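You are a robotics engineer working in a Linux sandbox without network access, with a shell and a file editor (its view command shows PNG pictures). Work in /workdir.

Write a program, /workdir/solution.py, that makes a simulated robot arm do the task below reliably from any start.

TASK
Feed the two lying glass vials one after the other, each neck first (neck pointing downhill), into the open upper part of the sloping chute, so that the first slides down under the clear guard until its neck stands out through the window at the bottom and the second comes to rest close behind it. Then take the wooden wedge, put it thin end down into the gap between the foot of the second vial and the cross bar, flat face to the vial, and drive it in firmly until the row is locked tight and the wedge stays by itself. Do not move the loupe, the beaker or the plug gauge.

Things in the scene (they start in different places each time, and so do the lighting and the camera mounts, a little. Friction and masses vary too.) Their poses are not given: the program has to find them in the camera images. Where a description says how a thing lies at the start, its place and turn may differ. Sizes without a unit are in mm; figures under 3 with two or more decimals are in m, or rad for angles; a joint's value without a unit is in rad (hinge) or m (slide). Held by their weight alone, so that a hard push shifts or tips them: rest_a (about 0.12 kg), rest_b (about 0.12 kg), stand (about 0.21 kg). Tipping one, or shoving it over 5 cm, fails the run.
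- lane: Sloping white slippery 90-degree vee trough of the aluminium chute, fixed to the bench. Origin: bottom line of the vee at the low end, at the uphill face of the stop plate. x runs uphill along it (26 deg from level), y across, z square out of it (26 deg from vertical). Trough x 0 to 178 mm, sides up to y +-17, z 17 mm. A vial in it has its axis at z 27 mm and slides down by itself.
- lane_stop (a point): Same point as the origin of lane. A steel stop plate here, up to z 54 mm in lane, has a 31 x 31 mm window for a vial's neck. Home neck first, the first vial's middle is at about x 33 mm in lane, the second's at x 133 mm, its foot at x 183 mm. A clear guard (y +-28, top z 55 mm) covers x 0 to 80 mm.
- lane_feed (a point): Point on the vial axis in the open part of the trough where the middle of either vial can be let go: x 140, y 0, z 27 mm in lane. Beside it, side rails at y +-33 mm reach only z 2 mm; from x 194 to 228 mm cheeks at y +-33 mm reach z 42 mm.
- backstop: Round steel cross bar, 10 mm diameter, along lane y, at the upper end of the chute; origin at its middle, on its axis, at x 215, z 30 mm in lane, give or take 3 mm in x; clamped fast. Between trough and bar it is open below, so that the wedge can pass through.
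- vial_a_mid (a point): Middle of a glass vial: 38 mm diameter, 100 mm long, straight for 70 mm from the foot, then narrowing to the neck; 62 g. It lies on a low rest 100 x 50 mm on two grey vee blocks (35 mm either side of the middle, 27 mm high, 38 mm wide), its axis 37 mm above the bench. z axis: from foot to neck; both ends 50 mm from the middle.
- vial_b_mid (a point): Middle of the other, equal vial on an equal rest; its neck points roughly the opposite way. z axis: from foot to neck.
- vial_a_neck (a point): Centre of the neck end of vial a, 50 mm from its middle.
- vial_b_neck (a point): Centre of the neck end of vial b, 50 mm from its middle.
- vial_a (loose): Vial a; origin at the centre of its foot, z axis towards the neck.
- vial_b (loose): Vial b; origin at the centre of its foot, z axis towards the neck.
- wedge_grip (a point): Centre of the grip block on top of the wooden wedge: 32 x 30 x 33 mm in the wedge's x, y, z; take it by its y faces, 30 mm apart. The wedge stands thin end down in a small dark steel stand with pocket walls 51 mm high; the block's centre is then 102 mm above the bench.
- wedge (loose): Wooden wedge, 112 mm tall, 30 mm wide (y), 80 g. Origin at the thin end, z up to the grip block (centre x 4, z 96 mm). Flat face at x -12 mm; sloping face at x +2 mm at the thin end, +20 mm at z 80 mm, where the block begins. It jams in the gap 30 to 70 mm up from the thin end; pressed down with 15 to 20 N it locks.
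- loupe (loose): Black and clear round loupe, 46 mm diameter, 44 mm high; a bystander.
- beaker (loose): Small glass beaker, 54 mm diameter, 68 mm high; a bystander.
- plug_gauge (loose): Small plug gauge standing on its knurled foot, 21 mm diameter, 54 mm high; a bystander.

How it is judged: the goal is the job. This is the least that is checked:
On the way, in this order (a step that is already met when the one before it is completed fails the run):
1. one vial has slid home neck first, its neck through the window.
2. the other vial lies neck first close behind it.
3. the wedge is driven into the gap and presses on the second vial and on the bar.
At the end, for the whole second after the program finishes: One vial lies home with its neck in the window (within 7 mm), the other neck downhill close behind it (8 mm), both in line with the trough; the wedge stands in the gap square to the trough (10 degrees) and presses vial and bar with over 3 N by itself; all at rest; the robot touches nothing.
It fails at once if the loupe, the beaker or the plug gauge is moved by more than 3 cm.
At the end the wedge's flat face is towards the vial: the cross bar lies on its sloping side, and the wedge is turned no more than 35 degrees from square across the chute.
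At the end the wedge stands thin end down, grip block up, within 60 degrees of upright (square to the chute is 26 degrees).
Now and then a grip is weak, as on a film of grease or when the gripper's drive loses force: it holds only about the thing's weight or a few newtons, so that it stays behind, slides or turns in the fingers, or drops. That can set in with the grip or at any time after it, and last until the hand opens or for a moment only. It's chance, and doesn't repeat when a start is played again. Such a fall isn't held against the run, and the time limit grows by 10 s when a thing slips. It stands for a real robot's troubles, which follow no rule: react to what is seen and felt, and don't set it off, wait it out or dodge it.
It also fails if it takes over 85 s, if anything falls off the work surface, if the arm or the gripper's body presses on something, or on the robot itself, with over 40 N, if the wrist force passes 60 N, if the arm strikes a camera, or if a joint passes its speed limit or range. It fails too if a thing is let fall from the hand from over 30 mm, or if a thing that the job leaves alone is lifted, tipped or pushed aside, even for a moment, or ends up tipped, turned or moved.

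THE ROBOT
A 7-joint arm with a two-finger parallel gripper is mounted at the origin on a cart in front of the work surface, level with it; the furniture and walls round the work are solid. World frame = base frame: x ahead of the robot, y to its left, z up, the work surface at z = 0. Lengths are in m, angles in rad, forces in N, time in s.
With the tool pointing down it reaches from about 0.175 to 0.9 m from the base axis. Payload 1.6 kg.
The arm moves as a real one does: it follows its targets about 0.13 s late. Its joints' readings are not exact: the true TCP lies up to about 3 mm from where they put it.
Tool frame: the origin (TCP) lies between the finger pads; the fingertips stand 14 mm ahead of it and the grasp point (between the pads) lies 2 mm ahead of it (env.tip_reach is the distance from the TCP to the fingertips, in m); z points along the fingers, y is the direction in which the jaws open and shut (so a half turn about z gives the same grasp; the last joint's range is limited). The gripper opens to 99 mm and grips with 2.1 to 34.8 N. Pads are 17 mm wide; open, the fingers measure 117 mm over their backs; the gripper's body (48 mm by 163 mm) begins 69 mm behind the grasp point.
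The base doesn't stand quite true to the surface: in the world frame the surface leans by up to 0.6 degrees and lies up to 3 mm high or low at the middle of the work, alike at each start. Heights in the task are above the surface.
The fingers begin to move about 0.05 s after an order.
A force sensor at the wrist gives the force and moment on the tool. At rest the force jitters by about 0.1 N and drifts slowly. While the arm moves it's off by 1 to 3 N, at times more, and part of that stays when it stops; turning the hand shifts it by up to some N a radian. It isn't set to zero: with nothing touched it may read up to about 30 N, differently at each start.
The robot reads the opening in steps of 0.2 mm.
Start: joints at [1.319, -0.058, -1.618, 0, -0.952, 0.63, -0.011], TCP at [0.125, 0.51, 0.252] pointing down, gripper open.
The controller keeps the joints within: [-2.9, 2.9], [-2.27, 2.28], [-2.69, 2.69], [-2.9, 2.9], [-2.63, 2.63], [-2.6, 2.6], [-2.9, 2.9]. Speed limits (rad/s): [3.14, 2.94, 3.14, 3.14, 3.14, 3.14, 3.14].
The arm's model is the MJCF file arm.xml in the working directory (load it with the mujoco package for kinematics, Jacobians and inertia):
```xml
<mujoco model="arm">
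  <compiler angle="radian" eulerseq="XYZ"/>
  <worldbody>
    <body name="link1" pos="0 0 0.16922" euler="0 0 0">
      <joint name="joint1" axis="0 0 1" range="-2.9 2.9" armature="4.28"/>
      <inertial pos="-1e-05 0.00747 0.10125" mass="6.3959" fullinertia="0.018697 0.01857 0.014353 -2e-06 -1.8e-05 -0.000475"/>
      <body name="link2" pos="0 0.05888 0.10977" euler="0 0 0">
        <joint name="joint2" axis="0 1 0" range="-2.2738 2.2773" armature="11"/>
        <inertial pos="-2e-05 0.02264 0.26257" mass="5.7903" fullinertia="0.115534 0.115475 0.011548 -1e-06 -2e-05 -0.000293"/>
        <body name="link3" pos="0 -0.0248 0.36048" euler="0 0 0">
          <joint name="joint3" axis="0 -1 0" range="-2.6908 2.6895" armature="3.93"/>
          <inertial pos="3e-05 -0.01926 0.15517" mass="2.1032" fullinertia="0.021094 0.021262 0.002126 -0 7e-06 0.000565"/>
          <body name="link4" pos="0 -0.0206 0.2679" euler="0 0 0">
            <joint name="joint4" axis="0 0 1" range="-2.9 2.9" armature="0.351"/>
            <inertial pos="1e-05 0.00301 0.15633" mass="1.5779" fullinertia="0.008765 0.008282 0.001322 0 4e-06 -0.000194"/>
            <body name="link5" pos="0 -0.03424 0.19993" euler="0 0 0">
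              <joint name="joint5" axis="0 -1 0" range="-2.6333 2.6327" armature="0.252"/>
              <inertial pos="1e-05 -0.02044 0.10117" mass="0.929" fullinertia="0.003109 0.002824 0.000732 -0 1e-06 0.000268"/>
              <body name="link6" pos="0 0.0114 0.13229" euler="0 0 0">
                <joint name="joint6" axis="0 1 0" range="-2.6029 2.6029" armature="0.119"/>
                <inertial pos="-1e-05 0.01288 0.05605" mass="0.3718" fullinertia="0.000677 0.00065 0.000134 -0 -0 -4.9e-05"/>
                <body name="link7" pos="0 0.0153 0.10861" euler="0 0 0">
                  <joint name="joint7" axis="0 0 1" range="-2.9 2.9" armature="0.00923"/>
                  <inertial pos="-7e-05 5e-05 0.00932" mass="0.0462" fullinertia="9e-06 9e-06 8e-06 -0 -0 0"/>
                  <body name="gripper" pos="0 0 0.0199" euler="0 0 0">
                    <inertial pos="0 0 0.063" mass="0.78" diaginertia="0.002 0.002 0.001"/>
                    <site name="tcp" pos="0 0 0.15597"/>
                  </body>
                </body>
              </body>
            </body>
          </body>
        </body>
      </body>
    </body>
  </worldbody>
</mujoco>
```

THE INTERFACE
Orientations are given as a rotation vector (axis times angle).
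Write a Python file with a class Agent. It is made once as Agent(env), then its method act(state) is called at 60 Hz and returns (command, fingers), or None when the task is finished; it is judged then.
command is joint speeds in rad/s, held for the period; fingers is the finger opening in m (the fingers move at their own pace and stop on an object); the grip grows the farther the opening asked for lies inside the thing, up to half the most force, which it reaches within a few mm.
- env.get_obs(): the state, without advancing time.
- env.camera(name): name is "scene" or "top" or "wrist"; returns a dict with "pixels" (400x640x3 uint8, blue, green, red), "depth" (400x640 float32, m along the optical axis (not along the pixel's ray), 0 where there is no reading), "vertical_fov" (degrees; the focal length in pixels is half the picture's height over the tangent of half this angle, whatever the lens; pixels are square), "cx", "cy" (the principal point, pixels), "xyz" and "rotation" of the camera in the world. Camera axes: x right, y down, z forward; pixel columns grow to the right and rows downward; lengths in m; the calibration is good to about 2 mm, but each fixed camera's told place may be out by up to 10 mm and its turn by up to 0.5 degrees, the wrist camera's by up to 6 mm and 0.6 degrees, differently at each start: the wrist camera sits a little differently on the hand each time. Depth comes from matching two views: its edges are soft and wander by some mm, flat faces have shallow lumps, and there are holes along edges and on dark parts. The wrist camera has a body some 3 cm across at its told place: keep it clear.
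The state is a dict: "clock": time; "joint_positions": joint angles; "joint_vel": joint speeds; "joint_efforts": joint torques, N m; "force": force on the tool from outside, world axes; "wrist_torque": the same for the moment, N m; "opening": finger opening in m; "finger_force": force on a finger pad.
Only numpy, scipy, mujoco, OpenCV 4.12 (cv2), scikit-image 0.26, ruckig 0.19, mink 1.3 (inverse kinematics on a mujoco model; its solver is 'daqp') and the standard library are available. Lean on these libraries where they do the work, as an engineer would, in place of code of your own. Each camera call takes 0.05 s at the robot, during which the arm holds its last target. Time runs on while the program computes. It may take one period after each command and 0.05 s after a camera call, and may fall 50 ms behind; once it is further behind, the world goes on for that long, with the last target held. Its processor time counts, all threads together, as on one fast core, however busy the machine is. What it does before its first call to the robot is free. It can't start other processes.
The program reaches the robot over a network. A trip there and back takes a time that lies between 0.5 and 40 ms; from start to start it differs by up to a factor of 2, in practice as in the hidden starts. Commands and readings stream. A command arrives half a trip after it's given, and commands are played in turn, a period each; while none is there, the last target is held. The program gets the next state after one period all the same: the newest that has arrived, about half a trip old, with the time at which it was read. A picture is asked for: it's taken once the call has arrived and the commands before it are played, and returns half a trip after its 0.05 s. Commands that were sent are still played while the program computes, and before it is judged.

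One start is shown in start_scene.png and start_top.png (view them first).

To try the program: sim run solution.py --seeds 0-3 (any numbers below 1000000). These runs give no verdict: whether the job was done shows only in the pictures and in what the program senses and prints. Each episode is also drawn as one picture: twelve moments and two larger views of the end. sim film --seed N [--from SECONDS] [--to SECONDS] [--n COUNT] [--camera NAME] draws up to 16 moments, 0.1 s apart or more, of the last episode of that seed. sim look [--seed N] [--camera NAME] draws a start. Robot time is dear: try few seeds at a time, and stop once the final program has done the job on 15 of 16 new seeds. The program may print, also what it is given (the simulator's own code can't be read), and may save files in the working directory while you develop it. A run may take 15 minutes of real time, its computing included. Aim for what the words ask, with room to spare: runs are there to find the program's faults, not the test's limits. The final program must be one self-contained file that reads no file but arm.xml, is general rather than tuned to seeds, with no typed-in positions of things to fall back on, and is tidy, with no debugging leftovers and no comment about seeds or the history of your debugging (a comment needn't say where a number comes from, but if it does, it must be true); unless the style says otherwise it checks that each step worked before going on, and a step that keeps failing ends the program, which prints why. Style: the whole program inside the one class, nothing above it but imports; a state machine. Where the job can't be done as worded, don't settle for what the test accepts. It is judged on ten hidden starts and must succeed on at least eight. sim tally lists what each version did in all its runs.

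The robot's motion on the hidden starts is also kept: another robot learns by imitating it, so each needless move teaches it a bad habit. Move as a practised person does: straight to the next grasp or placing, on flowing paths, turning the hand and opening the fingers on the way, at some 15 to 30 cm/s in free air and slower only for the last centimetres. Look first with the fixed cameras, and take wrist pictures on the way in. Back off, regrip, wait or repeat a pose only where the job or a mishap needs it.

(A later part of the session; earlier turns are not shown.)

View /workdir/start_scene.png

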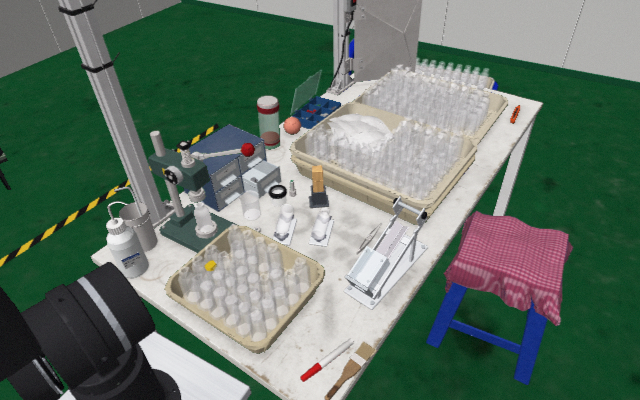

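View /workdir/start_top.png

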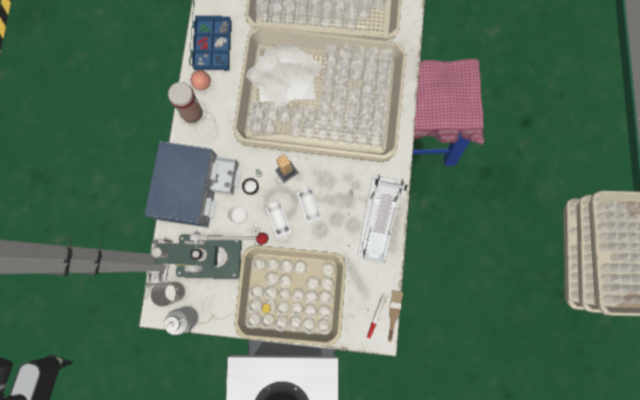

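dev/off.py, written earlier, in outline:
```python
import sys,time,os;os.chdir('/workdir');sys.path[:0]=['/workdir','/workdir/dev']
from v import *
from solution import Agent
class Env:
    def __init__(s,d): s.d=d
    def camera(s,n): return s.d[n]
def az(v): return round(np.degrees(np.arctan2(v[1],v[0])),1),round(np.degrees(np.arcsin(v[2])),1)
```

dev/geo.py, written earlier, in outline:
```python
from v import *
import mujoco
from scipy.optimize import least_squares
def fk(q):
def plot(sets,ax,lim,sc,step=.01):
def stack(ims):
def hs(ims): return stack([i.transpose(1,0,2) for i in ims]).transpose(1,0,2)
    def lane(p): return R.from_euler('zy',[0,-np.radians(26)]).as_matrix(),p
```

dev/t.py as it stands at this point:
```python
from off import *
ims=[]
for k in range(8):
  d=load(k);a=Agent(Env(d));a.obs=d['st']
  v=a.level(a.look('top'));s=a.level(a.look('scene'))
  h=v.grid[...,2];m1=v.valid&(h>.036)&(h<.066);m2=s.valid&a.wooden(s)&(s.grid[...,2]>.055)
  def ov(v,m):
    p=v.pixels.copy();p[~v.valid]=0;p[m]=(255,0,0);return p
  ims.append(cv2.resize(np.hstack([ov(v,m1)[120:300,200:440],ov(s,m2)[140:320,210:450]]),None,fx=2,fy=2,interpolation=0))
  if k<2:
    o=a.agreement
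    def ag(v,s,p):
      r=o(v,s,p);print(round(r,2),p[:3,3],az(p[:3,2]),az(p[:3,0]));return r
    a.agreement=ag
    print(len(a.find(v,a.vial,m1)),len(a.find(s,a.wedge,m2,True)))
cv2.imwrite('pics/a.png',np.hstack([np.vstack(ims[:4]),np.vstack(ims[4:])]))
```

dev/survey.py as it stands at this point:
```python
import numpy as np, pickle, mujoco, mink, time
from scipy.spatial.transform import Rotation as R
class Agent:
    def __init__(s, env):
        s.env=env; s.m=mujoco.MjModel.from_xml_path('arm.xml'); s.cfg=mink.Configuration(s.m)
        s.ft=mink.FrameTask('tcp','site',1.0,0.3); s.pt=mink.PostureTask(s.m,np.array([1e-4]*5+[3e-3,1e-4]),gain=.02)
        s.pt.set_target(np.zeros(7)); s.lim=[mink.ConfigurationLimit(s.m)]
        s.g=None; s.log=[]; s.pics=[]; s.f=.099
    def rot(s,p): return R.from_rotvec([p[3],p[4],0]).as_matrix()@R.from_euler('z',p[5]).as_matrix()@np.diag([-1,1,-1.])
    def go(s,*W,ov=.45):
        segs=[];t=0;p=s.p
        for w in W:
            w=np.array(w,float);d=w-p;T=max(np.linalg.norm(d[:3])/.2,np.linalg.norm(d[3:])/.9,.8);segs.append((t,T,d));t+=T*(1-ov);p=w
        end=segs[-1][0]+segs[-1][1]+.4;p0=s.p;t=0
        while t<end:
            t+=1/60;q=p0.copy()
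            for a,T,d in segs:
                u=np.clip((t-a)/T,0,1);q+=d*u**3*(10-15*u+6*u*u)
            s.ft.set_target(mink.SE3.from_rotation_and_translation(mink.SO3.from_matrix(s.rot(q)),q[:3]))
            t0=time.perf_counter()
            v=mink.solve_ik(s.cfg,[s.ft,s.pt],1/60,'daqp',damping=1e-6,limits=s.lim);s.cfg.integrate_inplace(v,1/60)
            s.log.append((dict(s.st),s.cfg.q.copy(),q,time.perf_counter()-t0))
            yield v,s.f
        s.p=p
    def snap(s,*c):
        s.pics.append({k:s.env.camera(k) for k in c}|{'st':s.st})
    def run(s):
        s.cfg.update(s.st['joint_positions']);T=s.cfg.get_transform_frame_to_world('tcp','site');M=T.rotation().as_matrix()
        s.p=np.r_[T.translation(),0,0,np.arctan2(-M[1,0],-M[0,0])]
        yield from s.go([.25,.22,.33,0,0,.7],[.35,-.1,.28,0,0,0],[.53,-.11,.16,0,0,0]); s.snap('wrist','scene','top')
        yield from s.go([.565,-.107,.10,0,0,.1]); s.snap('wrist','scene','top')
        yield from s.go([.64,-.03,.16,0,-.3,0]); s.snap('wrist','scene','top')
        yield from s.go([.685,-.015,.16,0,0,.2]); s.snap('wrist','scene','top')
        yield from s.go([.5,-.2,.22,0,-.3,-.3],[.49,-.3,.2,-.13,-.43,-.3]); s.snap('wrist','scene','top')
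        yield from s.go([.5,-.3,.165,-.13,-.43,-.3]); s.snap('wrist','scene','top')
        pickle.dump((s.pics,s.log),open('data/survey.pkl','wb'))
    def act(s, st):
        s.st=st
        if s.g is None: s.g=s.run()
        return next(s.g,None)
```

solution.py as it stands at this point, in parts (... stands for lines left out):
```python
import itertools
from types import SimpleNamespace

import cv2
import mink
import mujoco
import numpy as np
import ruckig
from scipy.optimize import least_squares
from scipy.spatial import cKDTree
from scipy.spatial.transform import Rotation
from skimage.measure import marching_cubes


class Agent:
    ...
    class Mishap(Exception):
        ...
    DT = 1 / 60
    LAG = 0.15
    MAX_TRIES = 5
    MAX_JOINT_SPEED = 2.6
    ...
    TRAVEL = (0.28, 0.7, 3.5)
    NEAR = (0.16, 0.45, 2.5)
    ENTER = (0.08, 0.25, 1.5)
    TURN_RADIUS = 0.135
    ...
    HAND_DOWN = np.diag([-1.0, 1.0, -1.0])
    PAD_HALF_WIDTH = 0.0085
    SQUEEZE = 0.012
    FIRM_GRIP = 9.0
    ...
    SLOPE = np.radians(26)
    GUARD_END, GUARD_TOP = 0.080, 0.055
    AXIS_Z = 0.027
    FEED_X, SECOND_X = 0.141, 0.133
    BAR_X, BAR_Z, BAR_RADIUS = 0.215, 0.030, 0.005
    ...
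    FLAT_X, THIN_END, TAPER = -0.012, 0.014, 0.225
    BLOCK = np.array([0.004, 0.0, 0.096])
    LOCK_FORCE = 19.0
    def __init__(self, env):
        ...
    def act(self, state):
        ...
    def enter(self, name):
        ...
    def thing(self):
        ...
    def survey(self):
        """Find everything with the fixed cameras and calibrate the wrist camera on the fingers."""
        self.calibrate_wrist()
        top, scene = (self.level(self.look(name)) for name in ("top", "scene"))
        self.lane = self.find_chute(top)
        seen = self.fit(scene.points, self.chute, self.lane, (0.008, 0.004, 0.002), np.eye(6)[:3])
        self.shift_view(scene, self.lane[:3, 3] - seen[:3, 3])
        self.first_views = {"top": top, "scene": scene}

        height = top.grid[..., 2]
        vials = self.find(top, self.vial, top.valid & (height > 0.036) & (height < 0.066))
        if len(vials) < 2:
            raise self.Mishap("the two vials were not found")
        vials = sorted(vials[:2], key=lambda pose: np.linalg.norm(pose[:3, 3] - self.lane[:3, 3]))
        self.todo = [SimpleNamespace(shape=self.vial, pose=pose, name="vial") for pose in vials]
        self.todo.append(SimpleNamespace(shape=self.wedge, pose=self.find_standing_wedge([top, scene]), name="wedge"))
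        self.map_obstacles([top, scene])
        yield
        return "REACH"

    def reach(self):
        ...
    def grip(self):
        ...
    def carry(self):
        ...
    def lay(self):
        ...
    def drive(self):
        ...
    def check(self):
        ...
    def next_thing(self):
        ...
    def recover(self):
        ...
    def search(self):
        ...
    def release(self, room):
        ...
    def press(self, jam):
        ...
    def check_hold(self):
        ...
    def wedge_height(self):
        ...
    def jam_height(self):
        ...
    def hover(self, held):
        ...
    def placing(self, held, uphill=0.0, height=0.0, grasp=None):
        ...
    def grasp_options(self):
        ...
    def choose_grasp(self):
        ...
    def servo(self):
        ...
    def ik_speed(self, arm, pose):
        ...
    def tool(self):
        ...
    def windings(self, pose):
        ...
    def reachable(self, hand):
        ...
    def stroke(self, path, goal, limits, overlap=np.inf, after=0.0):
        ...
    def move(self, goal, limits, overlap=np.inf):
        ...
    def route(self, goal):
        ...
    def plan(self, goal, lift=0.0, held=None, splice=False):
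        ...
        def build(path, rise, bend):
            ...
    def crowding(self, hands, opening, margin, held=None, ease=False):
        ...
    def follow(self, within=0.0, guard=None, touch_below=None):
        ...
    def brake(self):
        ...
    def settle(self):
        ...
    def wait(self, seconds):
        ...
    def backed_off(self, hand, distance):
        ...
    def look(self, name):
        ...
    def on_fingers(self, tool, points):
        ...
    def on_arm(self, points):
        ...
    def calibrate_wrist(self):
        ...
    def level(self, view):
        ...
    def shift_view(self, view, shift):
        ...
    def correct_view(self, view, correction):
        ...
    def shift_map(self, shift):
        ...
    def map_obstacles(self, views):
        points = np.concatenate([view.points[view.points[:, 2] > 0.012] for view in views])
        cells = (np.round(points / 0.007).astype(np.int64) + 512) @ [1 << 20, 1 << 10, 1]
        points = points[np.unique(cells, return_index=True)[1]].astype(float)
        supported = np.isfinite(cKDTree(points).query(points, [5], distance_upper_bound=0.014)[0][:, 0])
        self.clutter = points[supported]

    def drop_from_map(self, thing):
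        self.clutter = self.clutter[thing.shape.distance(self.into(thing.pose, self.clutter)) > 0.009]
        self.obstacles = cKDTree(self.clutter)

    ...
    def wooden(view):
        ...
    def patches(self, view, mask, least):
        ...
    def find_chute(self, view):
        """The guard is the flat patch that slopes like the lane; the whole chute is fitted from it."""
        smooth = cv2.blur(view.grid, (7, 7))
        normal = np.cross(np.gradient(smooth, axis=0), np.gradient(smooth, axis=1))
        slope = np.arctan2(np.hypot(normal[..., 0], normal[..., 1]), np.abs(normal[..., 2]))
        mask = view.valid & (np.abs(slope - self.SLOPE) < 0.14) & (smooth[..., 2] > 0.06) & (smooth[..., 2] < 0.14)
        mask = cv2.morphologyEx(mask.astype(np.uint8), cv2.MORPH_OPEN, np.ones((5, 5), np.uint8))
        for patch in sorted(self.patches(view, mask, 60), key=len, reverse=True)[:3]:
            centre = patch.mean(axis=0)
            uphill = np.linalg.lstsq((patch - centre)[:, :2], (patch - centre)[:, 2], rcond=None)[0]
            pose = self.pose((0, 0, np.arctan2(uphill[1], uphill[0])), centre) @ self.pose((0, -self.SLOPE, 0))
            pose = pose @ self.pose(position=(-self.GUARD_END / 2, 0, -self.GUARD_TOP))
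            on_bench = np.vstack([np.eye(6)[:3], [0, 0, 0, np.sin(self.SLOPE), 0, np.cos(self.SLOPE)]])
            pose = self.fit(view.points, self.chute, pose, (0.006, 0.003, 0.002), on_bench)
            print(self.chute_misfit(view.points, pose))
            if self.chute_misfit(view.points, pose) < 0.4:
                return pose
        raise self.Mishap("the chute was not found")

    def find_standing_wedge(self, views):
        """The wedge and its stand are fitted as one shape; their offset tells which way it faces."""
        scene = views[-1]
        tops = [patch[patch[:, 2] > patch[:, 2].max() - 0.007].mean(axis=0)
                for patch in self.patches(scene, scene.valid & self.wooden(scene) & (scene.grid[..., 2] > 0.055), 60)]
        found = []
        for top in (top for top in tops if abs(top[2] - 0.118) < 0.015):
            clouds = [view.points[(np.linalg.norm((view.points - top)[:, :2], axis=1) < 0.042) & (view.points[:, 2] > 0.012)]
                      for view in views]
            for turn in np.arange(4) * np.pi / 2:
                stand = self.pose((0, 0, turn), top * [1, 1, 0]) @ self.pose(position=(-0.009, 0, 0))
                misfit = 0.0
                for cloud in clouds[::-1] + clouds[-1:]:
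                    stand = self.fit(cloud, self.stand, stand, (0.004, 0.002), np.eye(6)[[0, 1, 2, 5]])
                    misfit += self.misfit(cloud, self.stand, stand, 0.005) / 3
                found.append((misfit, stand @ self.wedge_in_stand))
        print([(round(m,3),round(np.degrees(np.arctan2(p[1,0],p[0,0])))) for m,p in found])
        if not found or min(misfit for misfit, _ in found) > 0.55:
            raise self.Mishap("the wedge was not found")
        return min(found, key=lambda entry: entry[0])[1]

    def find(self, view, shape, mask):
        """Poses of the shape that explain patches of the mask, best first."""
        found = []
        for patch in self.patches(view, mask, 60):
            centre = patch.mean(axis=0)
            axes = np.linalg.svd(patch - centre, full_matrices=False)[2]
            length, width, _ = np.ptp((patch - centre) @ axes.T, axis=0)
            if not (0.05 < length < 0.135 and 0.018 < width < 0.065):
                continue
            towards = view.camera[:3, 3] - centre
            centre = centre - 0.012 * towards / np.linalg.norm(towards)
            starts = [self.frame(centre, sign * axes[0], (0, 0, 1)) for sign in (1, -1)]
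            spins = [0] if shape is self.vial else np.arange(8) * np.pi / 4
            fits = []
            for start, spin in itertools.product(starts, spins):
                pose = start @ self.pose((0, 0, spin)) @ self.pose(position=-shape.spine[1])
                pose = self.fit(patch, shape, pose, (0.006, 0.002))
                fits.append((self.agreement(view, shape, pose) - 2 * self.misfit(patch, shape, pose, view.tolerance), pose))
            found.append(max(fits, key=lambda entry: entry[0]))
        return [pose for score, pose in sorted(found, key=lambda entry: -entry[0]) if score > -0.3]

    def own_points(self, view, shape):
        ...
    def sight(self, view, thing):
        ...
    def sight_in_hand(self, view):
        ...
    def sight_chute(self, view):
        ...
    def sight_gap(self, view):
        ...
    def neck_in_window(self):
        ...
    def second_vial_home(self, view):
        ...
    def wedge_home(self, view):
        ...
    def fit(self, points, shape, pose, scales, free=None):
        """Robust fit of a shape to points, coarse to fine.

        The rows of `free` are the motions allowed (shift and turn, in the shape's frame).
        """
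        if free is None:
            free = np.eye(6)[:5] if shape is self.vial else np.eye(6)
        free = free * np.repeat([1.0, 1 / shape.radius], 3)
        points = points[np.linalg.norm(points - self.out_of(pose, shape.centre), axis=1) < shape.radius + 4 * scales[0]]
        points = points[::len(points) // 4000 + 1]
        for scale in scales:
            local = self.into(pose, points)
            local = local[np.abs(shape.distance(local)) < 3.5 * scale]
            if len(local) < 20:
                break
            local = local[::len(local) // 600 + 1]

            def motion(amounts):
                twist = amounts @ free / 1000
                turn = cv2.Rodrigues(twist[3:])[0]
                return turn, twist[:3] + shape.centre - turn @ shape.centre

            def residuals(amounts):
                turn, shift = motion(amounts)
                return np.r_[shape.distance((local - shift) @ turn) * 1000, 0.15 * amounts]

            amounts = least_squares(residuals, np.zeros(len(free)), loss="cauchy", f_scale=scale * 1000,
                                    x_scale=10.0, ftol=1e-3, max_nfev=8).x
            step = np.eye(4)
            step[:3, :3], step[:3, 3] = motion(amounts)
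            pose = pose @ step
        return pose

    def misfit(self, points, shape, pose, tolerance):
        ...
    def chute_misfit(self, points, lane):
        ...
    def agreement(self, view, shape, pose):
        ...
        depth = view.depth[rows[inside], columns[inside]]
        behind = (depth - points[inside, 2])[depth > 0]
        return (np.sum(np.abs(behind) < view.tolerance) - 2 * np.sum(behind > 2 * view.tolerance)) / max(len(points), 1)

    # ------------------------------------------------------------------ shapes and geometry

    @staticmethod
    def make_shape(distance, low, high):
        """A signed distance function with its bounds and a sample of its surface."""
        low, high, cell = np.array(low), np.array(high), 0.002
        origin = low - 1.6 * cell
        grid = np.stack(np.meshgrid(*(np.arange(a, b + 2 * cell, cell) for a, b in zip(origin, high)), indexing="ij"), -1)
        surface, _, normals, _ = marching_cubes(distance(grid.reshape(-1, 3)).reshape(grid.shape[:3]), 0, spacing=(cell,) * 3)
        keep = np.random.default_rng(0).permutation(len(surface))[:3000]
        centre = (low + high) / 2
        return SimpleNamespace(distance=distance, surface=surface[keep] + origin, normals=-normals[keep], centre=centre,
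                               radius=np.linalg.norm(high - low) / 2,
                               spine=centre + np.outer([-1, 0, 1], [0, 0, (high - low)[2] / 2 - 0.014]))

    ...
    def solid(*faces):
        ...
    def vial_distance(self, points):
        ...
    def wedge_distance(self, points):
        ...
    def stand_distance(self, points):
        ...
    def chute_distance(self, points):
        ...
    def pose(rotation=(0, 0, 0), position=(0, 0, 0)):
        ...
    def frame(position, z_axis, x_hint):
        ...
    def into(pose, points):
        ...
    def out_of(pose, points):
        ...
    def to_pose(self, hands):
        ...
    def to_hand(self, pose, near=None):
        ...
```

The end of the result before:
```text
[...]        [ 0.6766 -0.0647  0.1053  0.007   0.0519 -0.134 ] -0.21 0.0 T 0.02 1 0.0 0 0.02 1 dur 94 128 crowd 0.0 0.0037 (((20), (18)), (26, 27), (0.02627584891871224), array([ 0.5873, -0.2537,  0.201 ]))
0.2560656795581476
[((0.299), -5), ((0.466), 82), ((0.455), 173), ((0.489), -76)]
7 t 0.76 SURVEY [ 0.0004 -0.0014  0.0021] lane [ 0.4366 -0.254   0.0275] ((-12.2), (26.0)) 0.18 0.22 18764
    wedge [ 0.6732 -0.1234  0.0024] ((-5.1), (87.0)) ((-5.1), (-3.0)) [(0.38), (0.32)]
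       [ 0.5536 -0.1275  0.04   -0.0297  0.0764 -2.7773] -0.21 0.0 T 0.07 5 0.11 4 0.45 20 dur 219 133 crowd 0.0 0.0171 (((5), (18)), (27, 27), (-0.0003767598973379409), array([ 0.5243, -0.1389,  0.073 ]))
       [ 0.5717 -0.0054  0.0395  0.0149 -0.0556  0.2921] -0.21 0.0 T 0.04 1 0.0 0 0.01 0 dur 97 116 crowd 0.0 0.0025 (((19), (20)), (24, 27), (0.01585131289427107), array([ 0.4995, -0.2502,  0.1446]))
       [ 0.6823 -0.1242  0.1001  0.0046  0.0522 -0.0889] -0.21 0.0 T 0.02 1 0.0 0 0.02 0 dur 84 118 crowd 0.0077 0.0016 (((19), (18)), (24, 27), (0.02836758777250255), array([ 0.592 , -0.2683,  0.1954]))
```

```bash
cd /workdir; python - <<'E'
s=open('solution.py').read()
a=s.index("    def find_standing_wedge");b=s.index("    def find(self")
s=s[:a]+'''    def find_standing_wedge(self, top, scene):
        """The wedge and its stand are fitted as one shape; their offset tells which way it faces."""
        def peak(points):
            return points[points[:, 2] > points[:, 2].max() - 0.008].mean(axis=0)

        def around(view, centre, radius):
            return view.points[(np.linalg.norm((view.points - centre)[:, :2], axis=1) < radius) & (view.points[:, 2] > 0.012)]

        found = []
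        for patch in self.patches(scene, scene.valid & self.wooden(scene) & (scene.grid[..., 2] > 0.055), 60):
            block = peak(patch)
            if abs(block[2] - 0.118) > 0.015 or len(around(top, block, 0.025)) < 20:
                continue
            cloud = around(scene, block, 0.04)
            for turn in np.arange(4) * np.pi / 2:
                stand = self.pose((0, 0, turn), block * [1, 1, 0]) @ self.pose(position=(-0.009, 0, 0))
                stand = self.fit(cloud, self.stand, stand, (0.006, 0.003, 0.002), np.eye(6)[[0, 1, 2, 5]])
                pose = stand @ self.wedge_in_stand
                pose[:3, 3] += peak(around(top, block, 0.035)) - self.out_of(pose, np.array([self.BLOCK[0], 0, 0.112]))
                found.append((self.misfit(cloud, self.stand, stand, 0.005), pose))
        print([(round(m,3),round(np.degrees(np.arctan2(p[1,0],p[0,0])))) for m,p in found])
        if not found or min(misfit for misfit, _ in found) > 0.55:
            raise self.Mishap("the wedge was not found")
        return min(found, key=lambda entry: entry[0])[1]

'''+s[b:]
s=s.replace("self.find_standing_wedge([top, scene])","self.find_standing_wedge(top, scene)")
s=s.replace("view.points[view.points[:, 2] > 0.012] for view in views]",'view.points[view.points[:, 2] > (0.14 if view.name == "scene" else 0.012)] for view in views]')
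s=s.replace("self.clutter)) > 0.009]","self.clutter)) > 0.011]")
s=s.replace("            print(self.chute_misfit(view.points, pose))\n","")
open('solution.py','w').write(s)
E
python dev/off.py | sed 's/np.float64//g;s/np.int64//g' | grep -v "^    vial"
```

```text
[((0.286), 10), ((0.462), 82), ((0.499), -170), ((0.492), -63)]
0 t 0.59 SURVEY [-0.0027  0.0023  0.0024] lane [ 0.4173 -0.2733  0.0273] ((-16.5), (26.0)) 0.22 0.27 12562
    wedge [ 0.6869 -0.0146  0.0049] ((10.0), (87.0)) ((10.0), (-3.0)) [(0.07), (0.55)]
       [ 0.571  -0.1084  0.0409  0.007  -0.0539  0.1252] -0.29 0.0 T 0.04 2 0.12 6 0.01 0 dur 225 108 crowd 0.001 0.0009 (((18), (20)), (22, 27), (0.01835357566767269), array([ 0.4799, -0.2805,  0.1467]))
       [ 0.5538 -0.0109  0.0412  0.0184  0.0539 -0.3141] -3.43 0.0 T 0.07 4 0.0 0 0.01 0 dur 101 149 crowd 0.0 0.004 (((24), (20)), (30, 27), (0.016303511982601177), array([ 0.4788, -0.2732,  0.1462]))
       [ 0.6959 -0.013   0.1026 -0.0091  0.0516  0.1744] -0.29 0.0 T 0.02 1 0.0 0 0.02 0 dur 143 142 crowd 0.0 0.0041 (((23), (18)), (29, 27), (0.025918855220158323), array([ 0.5739, -0.2831,  0.1953]))
[((0.261), -9), ((0.434), 70), ((0.442), 169), ((0.495), -98)]
1 t 0.61 SURVEY [-0.0017 -0.0037  0.0017] lane [ 0.3749 -0.2676  0.0295] ((0.3), (26.0)) 0.1 0.21 12987
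    wedge [0.6679 0.0112 0.0097] ((-9.1), (87.0)) ((-9.1), (-3.0)) [(-0.05), (0.18)]
       [ 0.5504 -0.0792  0.0394 -0.0128  0.0567 -2.9377] 0.01 0.0 T 0.07 5 0.13 6 0.02 0 dur 221 145 crowd 0.0009 0.0011 (((21), (18)), (29, 27), (0.02891991987651599), array([ 0.5147, -0.2427,  0.19  ]))
       [ 0.5471  0.0181  0.0405  0.0136 -0.0644  0.2498] 0.01 0.0 T 0.04 1 0.0 0 0.02 1 dur 102 126 crowd 0.0 0.0034 (((10), (7)), (26, 27), (0.026602412067610378), array([0.5033, 0.0211, 0.2794]))
       [ 0.6769  0.0098  0.1073  0.0083  0.0517 -0.1594] 0.01 0.0 T 0.02 1 0.0 0 0.02 1 dur 115 143 crowd 0.0 0.0029 (((24), (18)), (29, 27), (0.027097537397876025), array([ 0.5333, -0.2485,  0.1991]))
[((0.271), 1), ((0.451), 82), ((0.466), 178), ((0.453), -70)]
2 t 0.58 SURVEY [0.0008 0.0006 0.0033] lane [ 0.3824 -0.2841  0.0275] ((-7.8), (26.0)) 0.22 0.2 12606
    wedge [ 0.6758 -0.0876  0.0061] ((0.8), (87.0)) ((0.8), (-3.0)) [(-0.22), (0.44)]
       [ 0.5307 -0.1409  0.0395  0.0247 -0.0939  0.2724] -0.14 0.0 T 0.04 2 0.09 4 0.01 0 dur 218 93 crowd 0.0 0.0037 (((13), (18)), (19, 27), (0.02629722404508079), array([ 0.5226, -0.2586,  0.1723]))
       [ 0.5376 -0.0282  0.0404 -0.0508  0.1264 -2.7839] -0.14 0.0 T 0.07 5 0.0 0 0.35 20 dur 116 137 crowd 0.0 0.0178 (((4), (20)), (28, 27), (-0.011542578258872201), array([ 0.575 , -0.0143,  0.0481]))
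       [ 0.6849 -0.0874  0.1038 -0.0008  0.0524  0.0146] -0.14 0.0 T 0.02 1 0.0 0 0.02 1 dur 106 132 crowd 0.0014 0.0012 (((21), (18)), (27, 27), (0.028775983464474204), array([ 0.5469, -0.2795,  0.203 ]))
[((0.378), 12), ((0.359), 103), ((0.492), -167), ((0.377), -72)]
3 t 0.55 SURVEY [-0.0039  0.0012  0.0004] lane [ 0.4003 -0.27    0.028 ] ((-17.6), (26.0)) 0.16 0.11 12622
    wedge [ 0.6839 -0.0557  0.0077] ((102.9), (87.0)) ((102.9), (-3.0)) [(-0.12), (0.42)]
       [ 0.5595 -0.1158  0.039   0.0056  0.0518 -0.0735] -3.45 0.0 T 0.07 4 0.12 6 0.01 0 dur 225 156 crowd 0.001 0.0011 (((26), (20)), (32, 27), (0.015337241038263467), array([ 0.4621, -0.2849,  0.1431]))
       [ 0.575   0.0154  0.0399  0.0135 -0.0544  0.2526] -0.31 0.0 T 0.07 4 0.0 0 0.01 0 dur 145 131 crowd 0.0 0.0011 (((21), (20)), (27, 27), (0.019418218666880035), array([ 0.4667, -0.2584,  0.1499]))
       [ 0.6819 -0.0468  0.1054 -0.051  -0.0117  1.7955] -0.31 0.0 T 0.02 2 0.0 0 0.05 3 dur 106 136 crowd 0.0 0.0053 (((4), (18)), (28, 27), (0.0048516860782339445), array([ 0.6829, -0.0511,  0.0417]))
[((0.298), -3), ((0.434), 77), ((0.493), 174), ((0.495), -87)]
4 t 0.55 SURVEY [ 0.0016  0.0005 -0.0039] lane [ 0.4079 -0.2482  0.027 ] ((-16.8), (26.0)) 0.13 0.2 12918
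    wedge [ 0.6752 -0.0909  0.0044] ((-2.9), (87.0)) ((-2.9), (-3.0)) [(0.08), (0.53)]
       [ 0.5472 -0.0805  0.0408  0.0241 -0.053   0.456 ] -0.29 0.0 T 0.04 2 0.13 6 0.01 0 dur 205 101 crowd 0.0183 0.0031 (((15), (20)), (21, 27), (0.01816321140756803), array([ 0.4728, -0.2385,  0.1456]))
       [ 0.5358  0.0107  0.0404 -0.0114  0.0287  0.2958] -3.43 0.0 T 0.07 4 0.0 0 0.01 0 dur 101 166 crowd 0.0 0.0012 (((29), (20)), (34, 27), (0.016667848817670614), array([ 0.4673, -0.2607,  0.144 ]))
       [ 0.6843 -0.0913  0.102   0.0027  0.0523 -0.0512] -0.29 0.0 T 0.02 1 0.01 0 0.02 1 dur 137 126 crowd 0.0005 0.0011 (((20), (18)), (26, 27), (0.028858600782465823), array([ 0.5651, -0.2682,  0.2024]))
[((0.252), -6), ((0.461), 73), ((0.474), 176), ((0.458), -78)]
5 t 0.6 SURVEY [ 0.0047  0.0018 -0.0013] lane [ 0.4493 -0.2549  0.0286] ((-11.3), (26.0)) 0.16 0.26 12847
    wedge [ 0.668  -0.0956  0.0084] ((-5.9), (87.0)) ((-5.9), (-3.0)) [(-0.04), (0.21)]
       [ 0.5562 -0.1116  0.04   -0.0015 -0.0057 -0.035 ] -0.2 0.0 T 0.04 1 0.12 6 0.01 0 dur 223 101 crowd 0.0 0.0 (((0), (12)), (21, 27), (0.011511062062233856), array([ 0.5556, -0.1306,  0.032 ]))
       [ 0.5401 -0.0158  0.0392  0.0115  0.0528 -0.2223] -3.34 0.0 T 0.07 4 0.0 0 0.01 0 dur 94 149 crowd 0.0 0.0031 (((24), (20)), (30, 27), (0.015455382979594427), array([ 0.5083, -0.2529,  0.1475]))
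       [ 0.6771 -0.0965  0.1061  0.0054  0.0521 -0.1024] -0.2 0.0 T 0.02 1 0.0 0 0.02 0 dur 132 120 crowd 0.0086 0.0026 (((19), (18)), (24, 27), (0.027448100245782734), array([ 0.605 , -0.2599,  0.198 ]))
[((0.291), -8), ((0.395), 83), ((0.409), 172), ((0.397), -93)]
6 t 0.56 SURVEY [0.0005 0.0023 0.0051] lane [ 0.4277 -0.2547  0.0299] ((-11.9), (26.0)) 0.17 0.1 12955
    wedge [ 0.6585 -0.0606  0.0057] ((-7.6), (87.0)) ((-7.6), (-3.0)) [(0.05), (0.33)]
       [ 0.5514 -0.1389  0.0399 -0.0295  0.0923 -2.8709] -0.21 0.0 T 0.07 5 0.09 4 0.01 0 dur 221 136 crowd 0.0 0.0033 (((22), (20)), (28, 27), (0.019061834401510668), array([ 0.4937, -0.2446,  0.1482]))
       [ 0.5374 -0.0139  0.0385 -0.0521 -0.0723 -0.5868] -0.21 0.0 T 0.04 2 0.0 0 0.09 5 dur 96 113 crowd 0.0001 0.0069 (((5), (10)), (23, 27), (0.023073574904335686), array([ 0.5192, -0.0012,  0.3235]))
       [ 0.6675 -0.0618  0.1033  0.0069  0.0519 -0.133 ] -0.21 0.0 T 0.02 1 0.0 0 0.01 0 dur 93 126 crowd 0.0 0.0039 (((20), (18)), (26, 27), (0.026085102122766), array([ 0.5849, -0.2561,  0.1993]))
[((0.271), -5), ((0.483), 82), ((0.435), 173), ((0.528), -76)]
7 t 0.63 SURVEY [ 0.0004 -0.0014  0.0021] lane [ 0.4366 -0.254   0.0275] ((-12.2), (26.0)) 0.18 0.22 12635
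    wedge [ 0.6674 -0.1224  0.0059] ((-5.3), (87.0)) ((-5.3), (-3.0)) [(0.14), (0.25)]
       [ 0.5536 -0.1275  0.04   -0.0297  0.0764 -2.7773] -0.21 0.0 T 0.07 5 0.09 4 0.01 0 dur 219 133 crowd 0.0 0.004 (((22), (20)), (27, 27), (0.014547115310342949), array([ 0.5006, -0.2495,  0.1425]))
       [ 0.5717 -0.0054  0.0395  0.0149 -0.0556  0.2921] -0.21 0.0 T 0.04 1 0.0 0 0.01 0 dur 97 116 crowd 0.0 0.0025 (((19), (20)), (24, 27), (0.01585131289427107), array([ 0.4995, -0.2502,  0.1446]))
       [ 0.6765 -0.1232  0.1036  0.0048  0.0521 -0.0922] -0.21 0.0 T 0.02 1 0.0 0 0.01 0 dur 83 116 crowd 0.0053 0.0015 (((18), (18)), (24, 27), (0.028452199721411917), array([ 0.5964, -0.2594,  0.1989]))
```

```bash
cd /workdir; cat > dev/t.py <<'E'
from off import *
os.chdir('dev');from geo import plot,hs,stack;os.chdir('..')
r1=[];r2=[];r3=[]
for k,yaw in enumerate([10,-9,1,12,-3,-6,-8,-5]):
  d=load(k);a=Agent(Env(d));a.act(d['st']);p=a.todo[2].pose;F=a.pose((0,0,np.radians(yaw)),p[:3,3]*[1,1,0])
  S=[a.into(F,v.points) for v in a.first_views.values()];S=[s[(abs(s[:,0])<.05)&(abs(s[:,1])<.04)&(s[:,2]<.13)] for s in S]
  f=lambda i:cv2.erode(i,np.ones((2,2)))
  r1.append(f(plot(S,(0,2),(-.04,.04,0,.13),3000)));r2.append(f(plot(S,(1,2),(-.04,.04,0,.13),3000)))
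  s=S[1];r3.append(f(plot([s[(s[:,2]>.012)&(s[:,2]<.048)],s[(s[:,2]>.085)]],(0,1),(-.04,.04,-.04,.04),3000)))
cv2.imwrite('pics/a.png',stack([hs(r1),hs(r2),hs(r3)]))
E
python dev/t.py >/dev/null
```

View /workdir/pics/a.png

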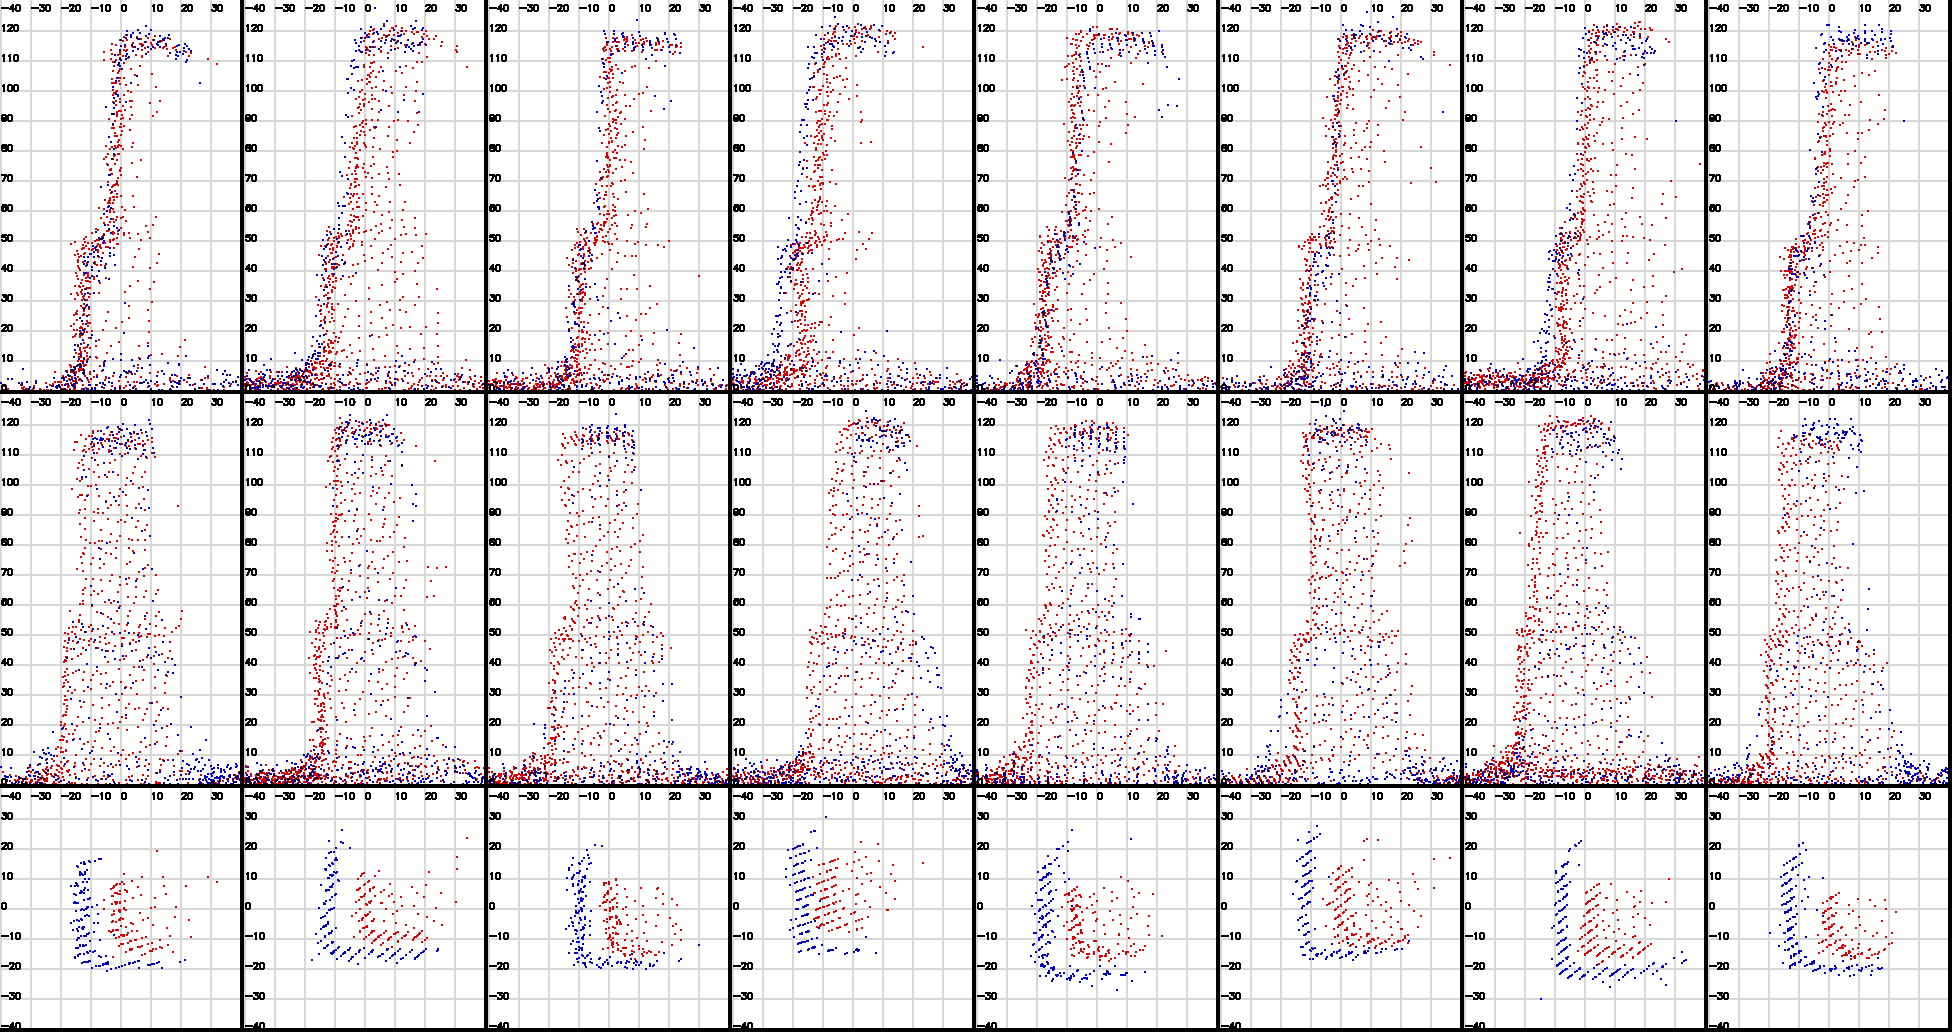

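```bash
cd /workdir; python - <<'E'
s=open('solution.py').read()
a=s.index("    def find_standing_wedge");b=s.index("    def find(self")
s=s[:a]+'''    def find_standing_wedge(self, view):
        """The wedge and its stand are fitted as one shape; their offset tells which way it faces.

        A near tie goes to the way that needs less turning, and the wrist picture has the last word.
        """
        found = []
        for patch in self.patches(view, view.valid & self.wooden(view) & (view.grid[..., 2] > 0.055), 60):
            block = patch[patch[:, 2] > patch[:, 2].max() - 0.008].mean(axis=0)
            if abs(block[2] - 0.118) > 0.015:
                continue
            cloud = view.points[(np.linalg.norm((view.points - block)[:, :2], axis=1) < 0.04) & (view.points[:, 2] > 0.012)]
            for turn in np.arange(4) * np.pi / 2:
                stand = self.pose((0, 0, turn), block * [1, 1, 0]) @ self.pose(position=(-0.009, 0, 0))
                stand = self.fit(cloud, self.stand, stand, (0.006, 0.003, 0.002), np.eye(6)[[0, 1, 2, 5]])
                misfit = self.misfit(cloud, self.stand, stand, 0.005) - 0.07 * stand[:3, 0] @ self.lane[:3, 0]
                found.append((misfit, stand @ self.wedge_in_stand))
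        if not found or min(misfit for misfit, _ in found) > 0.55:
            raise self.Mishap("the wedge was not found")
        return min(found, key=lambda entry: entry[0])[1]

'''+s[b:]
s=s.replace("self.find_standing_wedge(top, scene)","self.find_standing_wedge(scene)")
open('solution.py','w').write(s)
E
cat > dev/t.py <<'E'
from off import *
d=load(0);e=Env(d);a=Agent(e);a.act(d['st'])
P,L=pickle.load(open('data/survey.pkl','rb'))
def view(i):
    e.d=P[i];a.obs=P[i]['st'];t=time.process_time();v=a.look('wrist');print('look',time.process_time()-t);return v
for i in (0,1):
    v=view(i);t=time.process_time();p=a.sight(v,a.todo[0]);print(time.process_time()-t,p[:3,3],az(p[:3,2]),a.agreement(v,a.vial,p))
    pts=v.points[v.points[:,2]>.035];q=a.fit(pts,a.vial,p@a.pose((np.pi,0,0)),(.008,.003,.001));print(' rev',a.agreement(v,a.vial,q))
for i in (2,3):
    v=view(i);pts=a.own_points(v,a.wedge);w=a.todo[2].pose;pts=pts[np.linalg.norm(pts-a.out_of(w,a.BLOCK),axis=1)<.07]
    for k in range(4):
        st=w@a.pose(position=a.BLOCK)@a.pose((0,0,k*np.pi/2))@a.pose(position=-a.BLOCK)
        t=time.process_time();p=a.fit(pts,a.wedge,st,(.008,.003,.001));print(k,round(time.process_time()-t,3),len(pts),a.out_of(p,a.BLOCK),az(p[:3,2]),az(p[:3,0]),round(a.agreement(v,a.wedge,p),2),round(a.misfit(pts,a.wedge,p,.002),2),end=' ')
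        cl=v.points[(np.linalg.norm((v.points-a.out_of(p,a.BLOCK))[:,:2],axis=1)<.04)&(v.points[:,2]>.012)];s=p@np.linalg.inv(a.wedge_in_stand);s=a.fit(cl,a.stand,s,(.002,),np.eye(6)[[0,1,2,5]]);print('stand',round(a.misfit(cl,a.stand,s,.004),2),round(a.agreement(v,a.stand,s),2))
a.held=np.eye(4)
for i in (4,5):
    v=view(i);t=time.process_time();a.sight_chute(v);print(time.process_time()-t,a.lane[:3,3],az(a.lane[:3,0]),az(a.lane[:3,1]),a.chute_misfit(v.points,a.lane));a.sight_gap(v);print(a.bar_x)
E
python dev/t.py | sed 's/np.float64//g'
```

```text
look 0.0215823890000002
0.032368254000000096 [ 0.5655 -0.108   0.0348] ((-171.4), (-2.3)) 0.940952380952381
 rev 0.45454545454545453
look 0.016573169999999582
0.03346880399999996 [ 0.5659 -0.1087  0.0347] ((-171.7), (-2.2)) 0.9783057851239669
 rev 0.4429223744292237
look 0.012745828999999986
0 0.028 854 [ 0.6975 -0.0105  0.1005] ((2.2), (86.7)) ((11.5), (-3.3)) 0.62 0.24 stand 0.12 0.18
1 0.028 854 [ 0.6966 -0.0125  0.1005] ((-2.8), (87.0)) ((102.5), (0.8)) 0.67 0.25 stand 0.14 -0.14
2 0.029 854 [ 0.6975 -0.0105  0.1005] ((2.2), (86.7)) ((-168.5), (3.3)) 0.59 0.24 stand 0.17 0.27
3 0.029 854 [ 0.6966 -0.0125  0.1005] ((-2.8), (87.0)) ((-77.5), (-0.8)) 0.66 0.25 stand 0.14 -0.07
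look 0.014623798000000132
0 0.033 965 [ 0.6969 -0.0142  0.0999] ((-6.4), (86.8)) ((13.0), (-3.1)) 0.54 0.23 stand 0.14 0.35
1 0.037 965 [ 0.6981 -0.015   0.0998] ((-6.0), (86.7)) ((103.0), (1.1)) 0.57 0.23 stand 0.24 0.02
2 0.035 965 [ 0.6969 -0.0142  0.0999] ((-6.4), (86.8)) ((-167.0), (3.1)) 0.63 0.23 stand 0.23 -0.18
3 0.037 965 [ 0.6981 -0.015   0.0998] ((-6.0), (86.7)) ((-77.0), (-1.1)) 0.61 0.23 stand 0.23 -0.2
look 0.012752541999999867
0.10927519100000005 [ 0.4197 -0.2768  0.0308] ((-16.7), (25.6)) ((73.5), (0.3)) 0.10273881219790464
0.21628049923270815
look 0.011792056999999634
0.07906718200000018 [ 0.4198 -0.2775  0.0311] ((-16.5), (25.6)) ((73.6), (0.2)) 0.10698878619202132
0.21577932407992323
```

```bash
cd /workdir; python - <<'E'
s=open('solution.py').read()
a=s.index('        """A signed distance function with its');b=s.index("        centre = (low + high) / 2")
s=s[:a]+'''        """A shape's tabulated signed distance, a sample of its surface and its size."""
        low, high, cell, rim = np.array(low), np.array(high), 0.00125, 0.03
        origin = low - rim
        grid = np.stack(np.meshgrid(*(np.arange(a, b + rim, cell) for a, b in zip(origin, high)), indexing="ij"), -1)
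        table = np.array([formula(layer.reshape(-1, 3)).reshape(layer.shape[:2]) for layer in grid], np.float32)
        surface, _, normals, _ = marching_cubes(table, 0, spacing=(cell,) * 3)
        keep = np.random.default_rng(0).permutation(len(surface))[:3000]

        def distance(points):
            return map_coordinates(table, ((points - origin) / cell).T, output=float, order=1, cval=rim)

'''+s[b:]
s=s.replace("def make_shape(distance,","def make_shape(formula,").replace("from scipy.optimize","from scipy.ndimage import map_coordinates\nfrom scipy.optimize")
s=s.replace("len(local) // 600 + 1","len(local) // 400 + 1")
s=s.replace("(0.006, 0.003, 0.002), np.eye(6)[[0, 1, 2, 5]])","(0.005, view.tolerance / 4), np.eye(6)[[0, 1, 2, 5]])")
s=s.replace("        if not found or min(misfit for","        print([(round(m,3),round(np.degrees(np.arctan2(p[1,0],p[0,0])))) for m,p in found])\n        if not found or min(misfit for")
s=s.replace("stand, 0.005) - 0.07 * stand[:3, 0] @ self.lane[:3, 0]","stand, 0.6 * view.tolerance) - doubt * stand[:3, 0] @ self.lane[:3, 0]").replace("def find_standing_wedge(self, view)","def find_standing_wedge(self, view, doubt=0.0)").replace("find_standing_wedge(scene)","find_standing_wedge(scene, doubt=0.07)")
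open('solution.py','w').write(s)
t=open('dev/t.py').read()
a=t.index("    v=view(i);pts=a.own");b=t.index("a.held=")
t=t[:a]+"    v=view(i);t=time.process_time();p=a.find_standing_wedge(v);print(time.process_time()-t,a.out_of(p,a.BLOCK))\n"+t[b:]
open('dev/t.py','w').write(t)
E
time python dev/t.py | sed 's/np.float64//g'
```

```text
[((0.243), 12), ((0.483), 82), ((0.566), -171), ((0.46), -64)]
look 0.014830643999999893
0.021642806999999653 [ 0.5654 -0.108   0.0347] ((-171.6), (-2.2)) 0.9423459244532804
 rev 0.4429268292682927
look 0.011839201000000354
0.019827416000000042 [ 0.5661 -0.1087  0.0348] ((-171.5), (-2.2)) 0.9543973941368078
 rev 0.4398496240601504
look 0.009357210000000116
[((0.198), 13), ((0.309), 100), ((0.383), -177), ((0.295), -72)]
0.08490890999999978 [ 0.6975 -0.0105  0.1005]
look 0.00978507999999989
[((0.237), 12), ((0.233), 15), ((0.424), -168), ((0.346), -76)]
0.07482018299999993 [ 0.6955 -0.011   0.1   ]
look 0.008163778000000121
0.039311581999999845 [ 0.4195 -0.2771  0.0308] ((-16.6), (25.6)) ((73.4), (0.0)) 0.10038151825020228
0.21630666814455057
look 0.008038866000000144
0.03088544300000029 [ 0.4199 -0.2774  0.0311] ((-16.6), (25.6)) ((73.4), (0.0)) 0.10475719742367999
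0.21576743447191926

real	0m3.453s
user	0m2.469s
sys	0m0.984s
```

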